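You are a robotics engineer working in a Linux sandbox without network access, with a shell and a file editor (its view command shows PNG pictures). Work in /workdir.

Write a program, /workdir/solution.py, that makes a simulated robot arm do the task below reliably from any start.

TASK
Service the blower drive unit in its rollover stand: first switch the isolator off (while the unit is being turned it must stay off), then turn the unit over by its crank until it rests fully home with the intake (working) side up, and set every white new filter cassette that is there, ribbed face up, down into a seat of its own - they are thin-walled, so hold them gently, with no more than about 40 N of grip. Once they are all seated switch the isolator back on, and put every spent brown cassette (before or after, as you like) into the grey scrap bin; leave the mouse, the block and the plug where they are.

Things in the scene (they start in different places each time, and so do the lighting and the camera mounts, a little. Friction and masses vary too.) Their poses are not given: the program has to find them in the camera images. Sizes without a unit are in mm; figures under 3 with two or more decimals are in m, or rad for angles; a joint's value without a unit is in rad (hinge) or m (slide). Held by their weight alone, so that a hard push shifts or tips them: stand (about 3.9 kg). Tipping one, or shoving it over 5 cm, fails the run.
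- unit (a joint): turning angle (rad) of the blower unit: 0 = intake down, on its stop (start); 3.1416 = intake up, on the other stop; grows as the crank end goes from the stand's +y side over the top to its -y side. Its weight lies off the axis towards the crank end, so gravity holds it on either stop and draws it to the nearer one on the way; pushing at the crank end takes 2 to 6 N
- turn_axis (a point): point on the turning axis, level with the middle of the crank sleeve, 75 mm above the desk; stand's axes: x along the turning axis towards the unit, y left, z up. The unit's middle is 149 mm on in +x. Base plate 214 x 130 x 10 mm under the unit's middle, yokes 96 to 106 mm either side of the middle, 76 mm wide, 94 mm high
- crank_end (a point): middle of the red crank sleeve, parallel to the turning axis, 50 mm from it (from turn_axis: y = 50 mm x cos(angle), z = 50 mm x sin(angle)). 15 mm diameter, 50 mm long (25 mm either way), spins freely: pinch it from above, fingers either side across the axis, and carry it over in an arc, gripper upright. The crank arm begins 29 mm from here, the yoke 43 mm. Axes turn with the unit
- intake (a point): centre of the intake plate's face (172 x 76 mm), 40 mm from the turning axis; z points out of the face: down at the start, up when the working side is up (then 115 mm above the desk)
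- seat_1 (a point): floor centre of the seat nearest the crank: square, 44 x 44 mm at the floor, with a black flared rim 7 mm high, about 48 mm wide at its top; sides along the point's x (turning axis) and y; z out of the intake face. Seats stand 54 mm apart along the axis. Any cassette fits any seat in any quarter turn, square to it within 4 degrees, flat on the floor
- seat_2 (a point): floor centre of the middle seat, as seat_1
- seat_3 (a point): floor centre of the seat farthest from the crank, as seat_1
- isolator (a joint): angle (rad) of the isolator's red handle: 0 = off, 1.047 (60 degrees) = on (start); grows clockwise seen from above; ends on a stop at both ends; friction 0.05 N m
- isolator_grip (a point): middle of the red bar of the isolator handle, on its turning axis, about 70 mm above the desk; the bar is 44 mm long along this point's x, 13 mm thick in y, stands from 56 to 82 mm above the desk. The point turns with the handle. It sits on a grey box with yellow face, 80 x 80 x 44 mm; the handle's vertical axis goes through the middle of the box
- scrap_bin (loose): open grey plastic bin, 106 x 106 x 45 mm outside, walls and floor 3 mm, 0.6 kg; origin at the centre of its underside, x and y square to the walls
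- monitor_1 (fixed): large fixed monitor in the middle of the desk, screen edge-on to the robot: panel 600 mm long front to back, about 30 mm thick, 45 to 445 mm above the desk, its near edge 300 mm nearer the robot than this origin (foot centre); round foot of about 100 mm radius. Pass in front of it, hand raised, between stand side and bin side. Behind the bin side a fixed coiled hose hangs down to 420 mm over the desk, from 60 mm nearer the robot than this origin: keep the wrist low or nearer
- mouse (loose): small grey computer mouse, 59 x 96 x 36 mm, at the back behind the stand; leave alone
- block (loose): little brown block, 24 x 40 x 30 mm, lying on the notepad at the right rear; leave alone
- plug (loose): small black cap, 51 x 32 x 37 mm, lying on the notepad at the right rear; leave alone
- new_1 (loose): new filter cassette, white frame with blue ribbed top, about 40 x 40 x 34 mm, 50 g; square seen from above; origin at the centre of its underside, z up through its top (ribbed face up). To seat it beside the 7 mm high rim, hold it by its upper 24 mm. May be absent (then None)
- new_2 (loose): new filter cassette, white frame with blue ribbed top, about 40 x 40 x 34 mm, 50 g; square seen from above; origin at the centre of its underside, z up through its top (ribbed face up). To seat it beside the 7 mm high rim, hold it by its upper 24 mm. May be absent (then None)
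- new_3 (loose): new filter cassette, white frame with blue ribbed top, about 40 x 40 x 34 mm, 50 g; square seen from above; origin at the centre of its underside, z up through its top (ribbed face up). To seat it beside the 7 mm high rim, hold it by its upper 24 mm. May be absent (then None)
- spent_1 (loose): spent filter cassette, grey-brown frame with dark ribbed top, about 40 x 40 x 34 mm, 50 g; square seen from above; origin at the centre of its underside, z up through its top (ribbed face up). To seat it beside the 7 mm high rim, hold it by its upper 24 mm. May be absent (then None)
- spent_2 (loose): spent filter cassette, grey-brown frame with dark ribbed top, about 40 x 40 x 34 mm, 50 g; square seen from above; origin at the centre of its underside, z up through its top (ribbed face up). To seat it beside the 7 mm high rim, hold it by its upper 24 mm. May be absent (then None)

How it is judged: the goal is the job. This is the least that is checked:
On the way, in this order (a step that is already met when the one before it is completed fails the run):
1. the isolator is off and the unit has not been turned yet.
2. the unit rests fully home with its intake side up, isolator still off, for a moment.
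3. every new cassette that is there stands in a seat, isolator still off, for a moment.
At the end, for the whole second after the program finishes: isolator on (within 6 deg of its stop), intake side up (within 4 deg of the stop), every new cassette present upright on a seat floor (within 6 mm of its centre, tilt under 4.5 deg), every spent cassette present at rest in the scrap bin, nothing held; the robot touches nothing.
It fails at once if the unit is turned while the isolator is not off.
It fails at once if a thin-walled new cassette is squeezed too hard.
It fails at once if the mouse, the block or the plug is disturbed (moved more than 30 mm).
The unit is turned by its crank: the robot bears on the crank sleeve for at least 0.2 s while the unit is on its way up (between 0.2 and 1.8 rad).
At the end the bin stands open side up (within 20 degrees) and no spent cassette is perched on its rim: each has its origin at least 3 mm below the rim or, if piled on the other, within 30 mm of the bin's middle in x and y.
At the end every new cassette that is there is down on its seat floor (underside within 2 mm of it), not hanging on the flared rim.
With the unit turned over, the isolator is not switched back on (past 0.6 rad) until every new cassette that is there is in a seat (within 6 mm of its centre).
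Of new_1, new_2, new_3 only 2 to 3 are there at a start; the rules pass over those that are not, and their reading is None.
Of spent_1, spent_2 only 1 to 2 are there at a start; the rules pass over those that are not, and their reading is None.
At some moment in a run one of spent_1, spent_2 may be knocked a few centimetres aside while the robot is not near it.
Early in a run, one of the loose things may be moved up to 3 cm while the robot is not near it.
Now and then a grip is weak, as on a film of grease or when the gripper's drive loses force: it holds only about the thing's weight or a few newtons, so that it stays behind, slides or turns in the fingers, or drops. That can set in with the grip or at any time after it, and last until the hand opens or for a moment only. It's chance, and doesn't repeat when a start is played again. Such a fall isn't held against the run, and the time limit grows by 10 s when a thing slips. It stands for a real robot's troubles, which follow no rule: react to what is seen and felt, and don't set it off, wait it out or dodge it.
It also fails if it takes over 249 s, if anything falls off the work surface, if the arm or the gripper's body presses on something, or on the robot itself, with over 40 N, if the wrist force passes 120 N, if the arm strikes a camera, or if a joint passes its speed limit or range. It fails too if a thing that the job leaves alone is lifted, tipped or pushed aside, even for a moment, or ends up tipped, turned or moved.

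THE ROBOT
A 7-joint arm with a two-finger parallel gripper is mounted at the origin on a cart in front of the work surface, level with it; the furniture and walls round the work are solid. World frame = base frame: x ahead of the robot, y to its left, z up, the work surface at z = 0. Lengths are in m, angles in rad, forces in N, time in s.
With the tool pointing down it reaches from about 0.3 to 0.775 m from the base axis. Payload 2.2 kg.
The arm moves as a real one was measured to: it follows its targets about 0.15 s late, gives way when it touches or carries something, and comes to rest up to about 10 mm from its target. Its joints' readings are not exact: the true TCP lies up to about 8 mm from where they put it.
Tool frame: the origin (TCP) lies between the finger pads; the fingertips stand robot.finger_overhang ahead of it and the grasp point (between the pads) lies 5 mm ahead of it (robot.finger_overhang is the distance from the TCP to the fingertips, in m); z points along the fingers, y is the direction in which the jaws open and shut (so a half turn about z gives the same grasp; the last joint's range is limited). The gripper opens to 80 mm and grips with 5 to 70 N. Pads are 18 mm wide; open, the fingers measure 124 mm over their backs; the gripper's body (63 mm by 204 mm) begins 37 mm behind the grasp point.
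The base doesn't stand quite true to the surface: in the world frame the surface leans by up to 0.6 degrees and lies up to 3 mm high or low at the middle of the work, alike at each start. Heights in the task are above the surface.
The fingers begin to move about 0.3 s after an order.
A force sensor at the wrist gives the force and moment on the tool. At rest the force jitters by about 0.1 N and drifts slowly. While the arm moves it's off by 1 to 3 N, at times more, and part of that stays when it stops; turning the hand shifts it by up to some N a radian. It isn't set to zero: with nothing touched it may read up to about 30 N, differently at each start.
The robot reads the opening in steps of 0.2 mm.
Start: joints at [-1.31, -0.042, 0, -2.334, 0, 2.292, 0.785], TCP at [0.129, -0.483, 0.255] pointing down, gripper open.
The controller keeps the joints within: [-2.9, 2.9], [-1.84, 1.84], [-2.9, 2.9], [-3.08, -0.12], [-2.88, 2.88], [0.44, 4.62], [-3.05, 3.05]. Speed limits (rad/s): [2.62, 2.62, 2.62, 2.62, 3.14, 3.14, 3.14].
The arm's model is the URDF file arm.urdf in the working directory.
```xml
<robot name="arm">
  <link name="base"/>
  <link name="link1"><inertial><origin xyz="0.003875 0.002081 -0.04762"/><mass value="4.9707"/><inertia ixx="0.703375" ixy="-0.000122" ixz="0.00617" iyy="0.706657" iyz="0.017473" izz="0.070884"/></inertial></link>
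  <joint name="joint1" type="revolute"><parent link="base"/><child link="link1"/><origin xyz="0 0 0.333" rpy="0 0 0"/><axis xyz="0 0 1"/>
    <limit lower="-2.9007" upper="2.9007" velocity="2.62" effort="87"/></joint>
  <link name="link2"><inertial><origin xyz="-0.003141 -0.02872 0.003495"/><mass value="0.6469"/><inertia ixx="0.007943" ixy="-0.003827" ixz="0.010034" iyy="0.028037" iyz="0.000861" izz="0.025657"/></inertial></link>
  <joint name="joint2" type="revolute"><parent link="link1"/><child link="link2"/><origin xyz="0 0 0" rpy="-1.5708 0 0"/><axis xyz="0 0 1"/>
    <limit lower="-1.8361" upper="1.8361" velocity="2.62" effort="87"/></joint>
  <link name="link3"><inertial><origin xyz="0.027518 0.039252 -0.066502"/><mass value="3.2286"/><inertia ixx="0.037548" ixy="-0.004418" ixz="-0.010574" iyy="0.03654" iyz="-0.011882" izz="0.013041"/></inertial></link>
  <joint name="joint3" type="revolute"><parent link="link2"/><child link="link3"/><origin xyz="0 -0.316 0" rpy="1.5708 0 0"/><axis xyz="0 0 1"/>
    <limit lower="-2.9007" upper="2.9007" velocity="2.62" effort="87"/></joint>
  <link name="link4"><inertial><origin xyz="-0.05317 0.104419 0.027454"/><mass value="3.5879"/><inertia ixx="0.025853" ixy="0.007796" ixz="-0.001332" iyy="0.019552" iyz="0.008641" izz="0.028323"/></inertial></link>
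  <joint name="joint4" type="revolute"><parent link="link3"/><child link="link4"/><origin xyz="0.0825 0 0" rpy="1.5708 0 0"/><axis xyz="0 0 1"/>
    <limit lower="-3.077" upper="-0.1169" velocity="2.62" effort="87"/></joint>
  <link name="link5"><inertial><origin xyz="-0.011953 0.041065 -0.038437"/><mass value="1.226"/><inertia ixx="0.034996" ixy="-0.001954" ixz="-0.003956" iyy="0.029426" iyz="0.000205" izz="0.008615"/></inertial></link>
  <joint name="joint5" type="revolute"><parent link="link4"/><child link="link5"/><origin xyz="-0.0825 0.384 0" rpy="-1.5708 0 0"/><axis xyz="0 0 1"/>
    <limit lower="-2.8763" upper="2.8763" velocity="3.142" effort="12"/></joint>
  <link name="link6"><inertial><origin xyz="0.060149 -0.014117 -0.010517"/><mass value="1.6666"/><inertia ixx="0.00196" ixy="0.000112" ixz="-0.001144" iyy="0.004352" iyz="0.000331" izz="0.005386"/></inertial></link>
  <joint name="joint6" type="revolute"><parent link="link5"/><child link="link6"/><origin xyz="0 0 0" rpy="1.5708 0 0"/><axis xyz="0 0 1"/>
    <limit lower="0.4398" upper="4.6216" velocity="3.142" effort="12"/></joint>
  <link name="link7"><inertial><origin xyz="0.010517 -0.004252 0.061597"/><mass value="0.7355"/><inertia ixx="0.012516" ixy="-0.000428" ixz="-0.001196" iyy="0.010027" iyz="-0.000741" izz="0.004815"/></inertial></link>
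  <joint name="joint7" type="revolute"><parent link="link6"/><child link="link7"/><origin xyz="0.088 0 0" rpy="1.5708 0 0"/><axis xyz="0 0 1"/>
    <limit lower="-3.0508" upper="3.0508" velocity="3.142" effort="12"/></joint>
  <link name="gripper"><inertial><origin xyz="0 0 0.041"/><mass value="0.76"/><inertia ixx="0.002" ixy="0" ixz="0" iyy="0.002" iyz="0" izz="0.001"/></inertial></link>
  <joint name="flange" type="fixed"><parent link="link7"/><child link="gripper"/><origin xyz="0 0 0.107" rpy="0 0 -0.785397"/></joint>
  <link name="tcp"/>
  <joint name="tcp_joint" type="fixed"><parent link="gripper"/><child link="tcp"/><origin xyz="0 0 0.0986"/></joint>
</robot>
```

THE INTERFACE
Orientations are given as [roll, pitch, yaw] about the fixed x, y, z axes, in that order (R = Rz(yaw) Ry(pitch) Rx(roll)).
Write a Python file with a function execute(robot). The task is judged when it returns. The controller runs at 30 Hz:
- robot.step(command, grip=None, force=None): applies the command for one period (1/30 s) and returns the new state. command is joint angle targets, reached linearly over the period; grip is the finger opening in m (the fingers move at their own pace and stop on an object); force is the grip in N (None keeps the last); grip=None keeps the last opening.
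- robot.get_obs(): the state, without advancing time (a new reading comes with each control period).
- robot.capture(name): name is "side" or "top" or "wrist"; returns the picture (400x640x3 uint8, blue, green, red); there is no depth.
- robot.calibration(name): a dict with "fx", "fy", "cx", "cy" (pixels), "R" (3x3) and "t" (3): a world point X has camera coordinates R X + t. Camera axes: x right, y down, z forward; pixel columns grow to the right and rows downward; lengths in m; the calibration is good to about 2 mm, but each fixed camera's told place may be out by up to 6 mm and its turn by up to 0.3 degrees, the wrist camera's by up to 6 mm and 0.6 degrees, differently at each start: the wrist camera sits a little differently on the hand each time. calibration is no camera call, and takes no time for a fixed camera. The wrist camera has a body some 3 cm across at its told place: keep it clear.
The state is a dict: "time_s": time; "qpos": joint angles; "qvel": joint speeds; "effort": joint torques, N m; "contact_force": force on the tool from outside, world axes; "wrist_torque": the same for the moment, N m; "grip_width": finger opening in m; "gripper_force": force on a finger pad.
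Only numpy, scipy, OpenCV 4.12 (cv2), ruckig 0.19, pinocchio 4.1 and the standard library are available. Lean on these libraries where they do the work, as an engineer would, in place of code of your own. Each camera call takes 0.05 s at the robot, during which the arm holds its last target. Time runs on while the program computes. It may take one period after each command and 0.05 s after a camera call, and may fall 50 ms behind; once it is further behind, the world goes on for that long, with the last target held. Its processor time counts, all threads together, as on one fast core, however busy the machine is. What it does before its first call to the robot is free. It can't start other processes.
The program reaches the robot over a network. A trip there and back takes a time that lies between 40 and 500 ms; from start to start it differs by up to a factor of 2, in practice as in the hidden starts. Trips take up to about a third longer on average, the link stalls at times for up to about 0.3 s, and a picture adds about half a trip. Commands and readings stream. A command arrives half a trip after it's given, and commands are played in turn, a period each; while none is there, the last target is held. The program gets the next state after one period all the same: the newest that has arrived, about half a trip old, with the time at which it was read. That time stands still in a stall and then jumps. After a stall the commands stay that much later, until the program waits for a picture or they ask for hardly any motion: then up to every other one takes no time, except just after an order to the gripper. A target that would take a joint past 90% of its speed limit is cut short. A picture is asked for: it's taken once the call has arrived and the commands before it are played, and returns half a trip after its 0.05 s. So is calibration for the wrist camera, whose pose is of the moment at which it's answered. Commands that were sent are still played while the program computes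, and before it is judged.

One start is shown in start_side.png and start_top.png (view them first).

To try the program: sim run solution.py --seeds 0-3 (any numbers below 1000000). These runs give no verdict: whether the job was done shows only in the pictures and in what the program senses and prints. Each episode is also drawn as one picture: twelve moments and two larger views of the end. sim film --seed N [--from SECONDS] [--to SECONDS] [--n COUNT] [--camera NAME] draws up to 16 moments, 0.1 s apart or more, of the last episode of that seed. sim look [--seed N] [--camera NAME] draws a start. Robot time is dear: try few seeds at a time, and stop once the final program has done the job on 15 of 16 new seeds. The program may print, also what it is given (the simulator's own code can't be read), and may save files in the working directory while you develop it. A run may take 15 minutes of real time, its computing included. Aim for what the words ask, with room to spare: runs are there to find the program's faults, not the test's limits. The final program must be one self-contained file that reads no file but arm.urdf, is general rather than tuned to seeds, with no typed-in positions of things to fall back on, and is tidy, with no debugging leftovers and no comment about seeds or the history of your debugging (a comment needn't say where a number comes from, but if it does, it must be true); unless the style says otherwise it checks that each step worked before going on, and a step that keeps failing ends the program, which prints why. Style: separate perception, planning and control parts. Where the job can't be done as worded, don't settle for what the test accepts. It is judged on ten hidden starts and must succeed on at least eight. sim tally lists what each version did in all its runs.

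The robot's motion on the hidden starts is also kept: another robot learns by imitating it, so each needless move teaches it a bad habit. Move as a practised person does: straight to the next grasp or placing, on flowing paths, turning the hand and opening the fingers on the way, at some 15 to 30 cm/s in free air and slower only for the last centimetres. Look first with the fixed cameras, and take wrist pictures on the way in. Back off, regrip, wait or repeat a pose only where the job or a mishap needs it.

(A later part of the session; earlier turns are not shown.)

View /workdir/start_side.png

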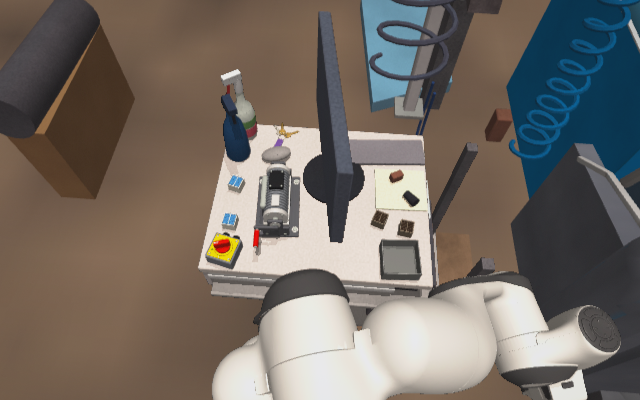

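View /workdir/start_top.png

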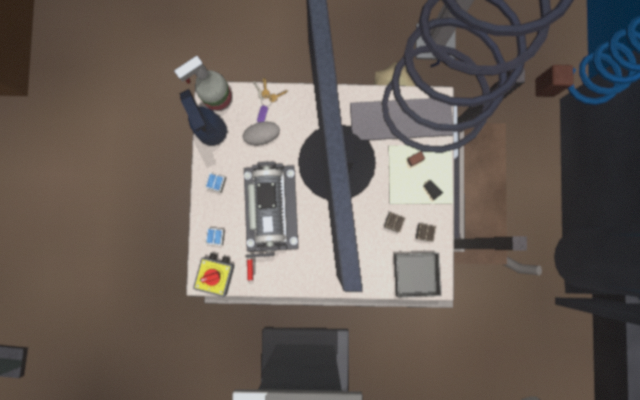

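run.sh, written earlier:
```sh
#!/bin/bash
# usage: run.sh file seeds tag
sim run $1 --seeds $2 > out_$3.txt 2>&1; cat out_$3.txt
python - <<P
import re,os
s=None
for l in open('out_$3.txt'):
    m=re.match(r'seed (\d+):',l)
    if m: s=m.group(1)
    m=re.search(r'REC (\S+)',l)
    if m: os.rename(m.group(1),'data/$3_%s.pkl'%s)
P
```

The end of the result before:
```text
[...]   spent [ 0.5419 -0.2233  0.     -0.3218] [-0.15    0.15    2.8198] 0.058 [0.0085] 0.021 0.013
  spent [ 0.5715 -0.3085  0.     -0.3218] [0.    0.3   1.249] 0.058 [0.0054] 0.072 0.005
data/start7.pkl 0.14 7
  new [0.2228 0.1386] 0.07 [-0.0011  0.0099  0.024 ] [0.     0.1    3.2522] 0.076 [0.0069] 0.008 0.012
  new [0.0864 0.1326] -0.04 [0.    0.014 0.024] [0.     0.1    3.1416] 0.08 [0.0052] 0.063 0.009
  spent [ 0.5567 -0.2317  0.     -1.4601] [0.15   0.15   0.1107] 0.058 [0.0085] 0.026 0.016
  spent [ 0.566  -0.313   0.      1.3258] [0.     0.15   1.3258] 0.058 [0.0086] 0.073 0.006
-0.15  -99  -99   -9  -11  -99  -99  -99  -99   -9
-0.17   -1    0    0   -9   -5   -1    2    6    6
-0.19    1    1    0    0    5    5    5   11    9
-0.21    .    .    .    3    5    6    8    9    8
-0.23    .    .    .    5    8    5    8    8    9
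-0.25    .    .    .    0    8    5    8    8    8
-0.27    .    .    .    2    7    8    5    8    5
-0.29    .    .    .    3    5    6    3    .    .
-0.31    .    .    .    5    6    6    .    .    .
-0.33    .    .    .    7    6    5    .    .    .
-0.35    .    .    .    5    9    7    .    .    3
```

```bash
cd /workdir; ./run.sh dev.py 5-8 r4
```

```text
seed 5: ran (51.13 s, 0.58 s of it while the program computed)
  peaks (forces smoothed over 0.04 s; joint_speed as a share of its limit): {'wrist_N': 14.85, 'joint_speed': 0.69}
  printed:
      handle 0.028
      roll 0.5 [0.4598 0.0571 0.0832 0.0744]
      seats [0.6063 0.0646 0.1259 0.1017] [1, 2]
      top [  24.7  142.8 -115.5] [ 0.118 -0.019 -0.003]
      grasp [0.669 0.22  0.035 0.    0.1   3.362 0.   ] [-0.0011  0.0049  0.024 ] 0.066 [0.00564773] 0.01
      held [ 0.2 -0.6 -1.2 -0.1 14.4 13.6]
      seats [-0.4  0.1 -1.9  5. ]
      short [ 0.   0.1  0.8  0.1 -1.6 -0.1  0.6] [ 0.6 -0.1 -0.7]
      seats [0.6065 0.0648 0.1259 0.1014] [0, 1, 2]
      top [ 1.3 -0.9 -0.4] [ 0.009 -0.004 -0.024]
      top [  -5.7  143.  -116.9] [-0.356 -0.015  0.017]
      grasp [0.536 0.215 0.035 0.    0.1   2.887 0.   ] [0.0035 0.0135 0.024 ] 0.08 [0.00763384] 0.064
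      held [-4.  -0.2 -2.   5.4 -7.1  6.7]
      seats [ 0.   0.7 -3.2  6.7]
      short [ 0.1  0.6  1.2  0.4 -1.4  0.2 -1. ] [ 0.7  0.1 -1.4]
    31.6 s, seat_cassettes: cannot see the seats
      seats [0.6071 0.0645 0.125  0.1042] [1, 2]
      top [ 0.4 -0.5  0.4] [ 0.005 -0.003 -0.016]
      seats [0.6071 0.0645 0.125  0.1042] [0, 1]
      top [ 0.4 -0.1  0.3] [ 0.005 -0.008 -0.019]
      top [ 1.   0.5 -0. ] [-0.    -0.    -0.013]
      handle 0.006
      spent [[0.5966, -0.3282, 0.0099, 1.7247]]
      bin [ 0.4446 -0.3151  0.01   -0.0636] [ 0.0012 -0.0006 -0.     -0.0048] [[-0.0007, -0.0128]]
      grasp [ 0.597 -0.328  0.032  0.     0.15   0.154  1.1  ] [0.     0.     0.0218] 0.058 [0.01177411] 0.074
      place [0.445, -0.315, 0.039, -0.004, 0.146, -0.063, 1.1] [0.00699966]
      spent [[0.4434, -0.3134, 0.0107, 1.5136]]
    REC data/run931004840403.pkl
seed 6: ran (61.93 s, 0.44 s of it while the program computed)
  peaks (forces smoothed over 0.04 s; joint_speed as a share of its limit): {'wrist_N': 15.69, 'joint_speed': 0.53}
  printed:
      handle 0.022
      roll 0.2 [0.4592 0.0764 0.0834 0.0009]
      seats [0.606  0.0729 0.1257 0.0152] [1, 2]
      top [  19.4  143.1 -115.6] [ 0.021 -0.016 -0.009]
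      grasp [0.676 0.222 0.035 0.    0.    3.177 0.   ] [-0.0002  0.005   0.024 ] 0.066 [0.00779055] 0.026
      held [-1.5 -0.5 -0.7 -3.8 10.7 32.3]
      seats [-0.4  0.5 -1.4  6.8]
      short [ 0.3  0.2  1.  -0.4 -1.6 -0.2  1.1] [ 0.3  0.2 -1.6]
      seats [0.6061 0.0731 0.1262 0.016 ] [0, 1]
      top [ 1.5 -0.9 -1.1] [ 0.004 -0.012 -0.02 ]
      top [  -9.8  135.6 -118.9] [ 0.059 -0.003 -0.012]
      grasp [0.539 0.22  0.035 0.    0.1   3.217 0.   ] [-0.0011  0.014   0.024 ] 0.08 [0.00675765] 0.065
      held [-2.3 -0.2 -2.   0.2  3.2 18.9]
      seats [ 0.2  0.4 -2.6  7.6]
      short [ 0.2 -0.5  1.   0.2 -1.5 -0.5 -0. ] [ 0.4 -0.1 -1.9]
      seats [0.6061 0.0731 0.1262 0.016 ] [0]
      top [ 2.  -1.8 -1.2] [ 0.002 -0.011 -0.021]
    34.5 s, switch_on: the hand met something on its way
      handle 0.012
      spent [[0.5617, -0.156, 0.0088, 1.2114], [0.5738, -0.3143, 0.0092, 1.2561]]
      bin [ 0.4397 -0.3061  0.0081  0.0667] [-0.0014  0.0013  0.     -0.0136] [[-0.0039, -0.0098], [-0.0042, -0.0093]]
      grasp [ 0.574 -0.314  0.032  0.     0.3    1.256  1.1  ] [0.     0.     0.0225] 0.058 [0.00547451] 0.068
      place [0.441, -0.33, 0.038, 0.001, 0.296, 1.638, 1.1] [0.0065]
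      spent []
      spent [[0.4406, -0.3309, 0.0095, 1.6314]]
      spent [[0.5615, -0.1576, 0.0084, 1.2124], [0.4403, -0.3318, 0.0092, 1.6302]]
      grasp [ 0.562 -0.158  0.033  0.     0.75   1.212  1.1  ] [0.     0.     0.0248] 0.058 [-0.00010913] 0.019
      place [0.438, -0.283, 0.041, -0.0, 0.745, 1.64, 1.1] [-0.00112823]
      spent [[0.4381, -0.2807, 0.0085, 1.6461]]
    REC data/run944079257754.pkl
seed 7: ran (57.37 s, 0.42 s of it while the program computed)
  peaks (forces smoothed over 0.04 s; joint_speed as a share of its limit): {'wrist_N': 14.63, 'joint_speed': 0.55}
  printed:
      handle 0.023
      roll 0.30000000000000004 [0.4589 0.0705 0.0836 0.0396]
      seats [0.6061 0.0719 0.1253 0.0505] [1, 2]
      top [  22.9  139.1 -115.1] [ 0.059 -0.007 -0.02 ]
      grasp [0.674 0.225 0.034 0.    0.1   3.251 0.   ] [-0.0011  0.0099  0.024 ] 0.076 [0.00775216] 0.006
      held [-1.7 -0.3 -0.8  3.8  1.4 22.8]
      seats [-0.4 -0.1 -1.7  6.9]
      short [ 0.2 -0.3  1.   0.  -1.7 -0.3  0.6] [ 0.  -0.1 -0.7]
      seats [0.6062 0.0722 0.1257 0.0505] [0, 1]
      top [ 1.4 -1.3 -0.9] [ 0.004 -0.004 -0.021]
      top [  -6.3  135.3 -118.2] [-0.155 -0.008 -0.006]
      grasp [0.54  0.217 0.035 0.1   0.1   3.037 0.   ] [0.0015 0.0139 0.0245] 0.08 [0.0072486] 0.075
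    27.5 s, seat_cassettes: the cassette slipped out of the fingers
      seats [0.6062 0.0722 0.1257 0.0505] []
      top [  -5.8  144.2 -117.2] [-0.142 -0.033  0.002]
      grasp [0.538 0.223 0.035 0.    0.22  3.05  0.   ] [0.0009 0.01   0.024 ] 0.076 [0.0080921] 0.065
      held [-0.6 -0.  -2.   5.8 -6.2  8.6]
      seats [ 0.1 -0.2 -3.2  7.7]
      short [ 0.1  0.3  1.2 -1.1 -2.1  0.8  0.4] [ 0.4 -0.1 -1.7]
      seats [0.6062 0.0722 0.1257 0.0505] [0]
      top [ 1.8 -0.6 -1. ] [ 0.002 -0.003 -0.018]
      handle 0.03
      spent [[0.5571, -0.2419, 0.0116, 1.6962], [0.5225, -0.3512, 0.0106, 1.0478]]
      bin [ 0.4547 -0.2813  0.0107 -0.0765] [-0.0009  0.0008 -0.     -0.0076] [[-0.0048, -0.0114], [-0.0045, -0.0112]]
      grasp [ 0.523 -0.351  0.032  0.     0.15   2.619  1.1  ] [0.     0.     0.0218] 0.058 [0.01186171] 0.068
      place [0.479, -0.283, 0.04, 0.001, 0.15, 3.064, 1.1] [0.0065]
      spent [[0.5596, -0.2397, 0.0094, 1.7008], [0.4802, -0.2834, 0.0119, 1.4772]]
      grasp [ 0.56  -0.24   0.034 -0.15   0.15   3.272  1.1  ] [0.     0.     0.0248] 0.058 [0.00724451] 0.019
      place [0.432, -0.28, 0.043, -0.15, 0.149, 3.065, 1.1] [0.0065]
      spent [[0.4319, -0.2798, 0.0111, 1.448], [0.479, -0.2834, 0.0117, 1.4985]]
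    REC data/run951563879947.pkl
seed 8: ran (55.58 s, 0.52 s of it while the program computed)
  peaks (forces smoothed over 0.04 s; joint_speed as a share of its limit): {'wrist_N': 14.52, 'joint_speed': 0.54}
  printed:
      handle 0.02
      roll 0.2 [0.4552 0.074  0.0833 0.0382]
      seats [0.6022 0.0768 0.1254 0.0555] [1, 2]
      top [  25.3  132.8 -113.7] [ 0.193 -0.02  -0.007]
      top [   7.4  141.  -114.6] [-0.239 -0.013  0.004]
      grasp [0.671 0.228 0.035 0.1   0.1   3.39  0.   ] [-0.0034  0.0136  0.0245] 0.08 [0.00851692] 0.019
      held [-0.3 -0.   0.8 15.5  4.4 20.1]
      seats [-0.3 -0.1 -1.1  6.4]
      short [-0.2  0.1  0.6 -1.1 -1.3 -0.6  0.8] [ 0.5 -0.2 -1.7]
      seats [0.6021 0.0763 0.124  0.0554] [1, 2]
      top [ 1.  -0.5  1.1] [ 0.008 -0.008 -0.015]
      top [   8.   140.6 -112.7] [-0.242 -0.019  0.012]
      grasp [0.604 0.228 0.033 0.    0.1   2.955 0.   ] [0.0019 0.0098 0.024 ] 0.076 [0.00559066] 0.065
      held [ -4.5   0.1  -0.1  12.3 -13.7 -23.6]
      seats [-0.4  0.5 -0.   7.6]
      short [-0.2  0.7  0.3 -0.3 -1.1  0.1  0.5] [ 0.3 -0.3 -1.8]
      seats [0.6022 0.0766 0.1235 0.058 ] [0, 1]
      top [ 1.9 -0.   1.7] [-0.002 -0.001 -0.016]
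      top [  -4.   133.7 -113.4] [-0.195  0.003  0.005]
      grasp [0.539 0.221 0.033 0.1   0.1   3.004 0.   ] [0.0019 0.0139 0.0245] 0.08 [0.00667589] 0.064
      held [-2.7  0.1  2.3 18.8 -3.1 20.3]
      seats [ 0.5  1.5 -0.8  6.4]
      short [ 0.5 -0.6  1.9  0.1 -2.2 -1.1 -0. ] [ 0.2 -0.2 -1.2]
      seats [0.6022 0.0766 0.1235 0.058 ] [0]
      top [ 2.5 -0.6  1.5] [ 0.007 -0.002 -0.016]
      handle 0.033
      spent [[0.5924, -0.2758, 0.0089, 1.3803]]
      bin [ 0.4455 -0.3113  0.0085 -0.0108] [-0.0012 -0.0003 -0.     -0.0071] [[-0.001, -0.0106]]
      grasp [ 0.592 -0.276  0.031  0.     0.3    1.38   1.1  ] [0.     0.     0.0225] 0.058 [0.00903427] 0.07
      place [0.446, -0.312, 0.038, 0.001, 0.296, 1.56, 1.1] [0.00699927]
      spent [[0.4469, -0.31, 0.0096, 1.5599]]
    REC data/run941468551896.pkl
seed 5 drawn, picture: /workdir/pics/film_24_5.png
seed 6 drawn, picture: /workdir/pics/film_24_6.png
seed 7 drawn, picture: /workdir/pics/film_24_7.png
seed 8 drawn, picture: /workdir/pics/film_24_8.png
4 run
```

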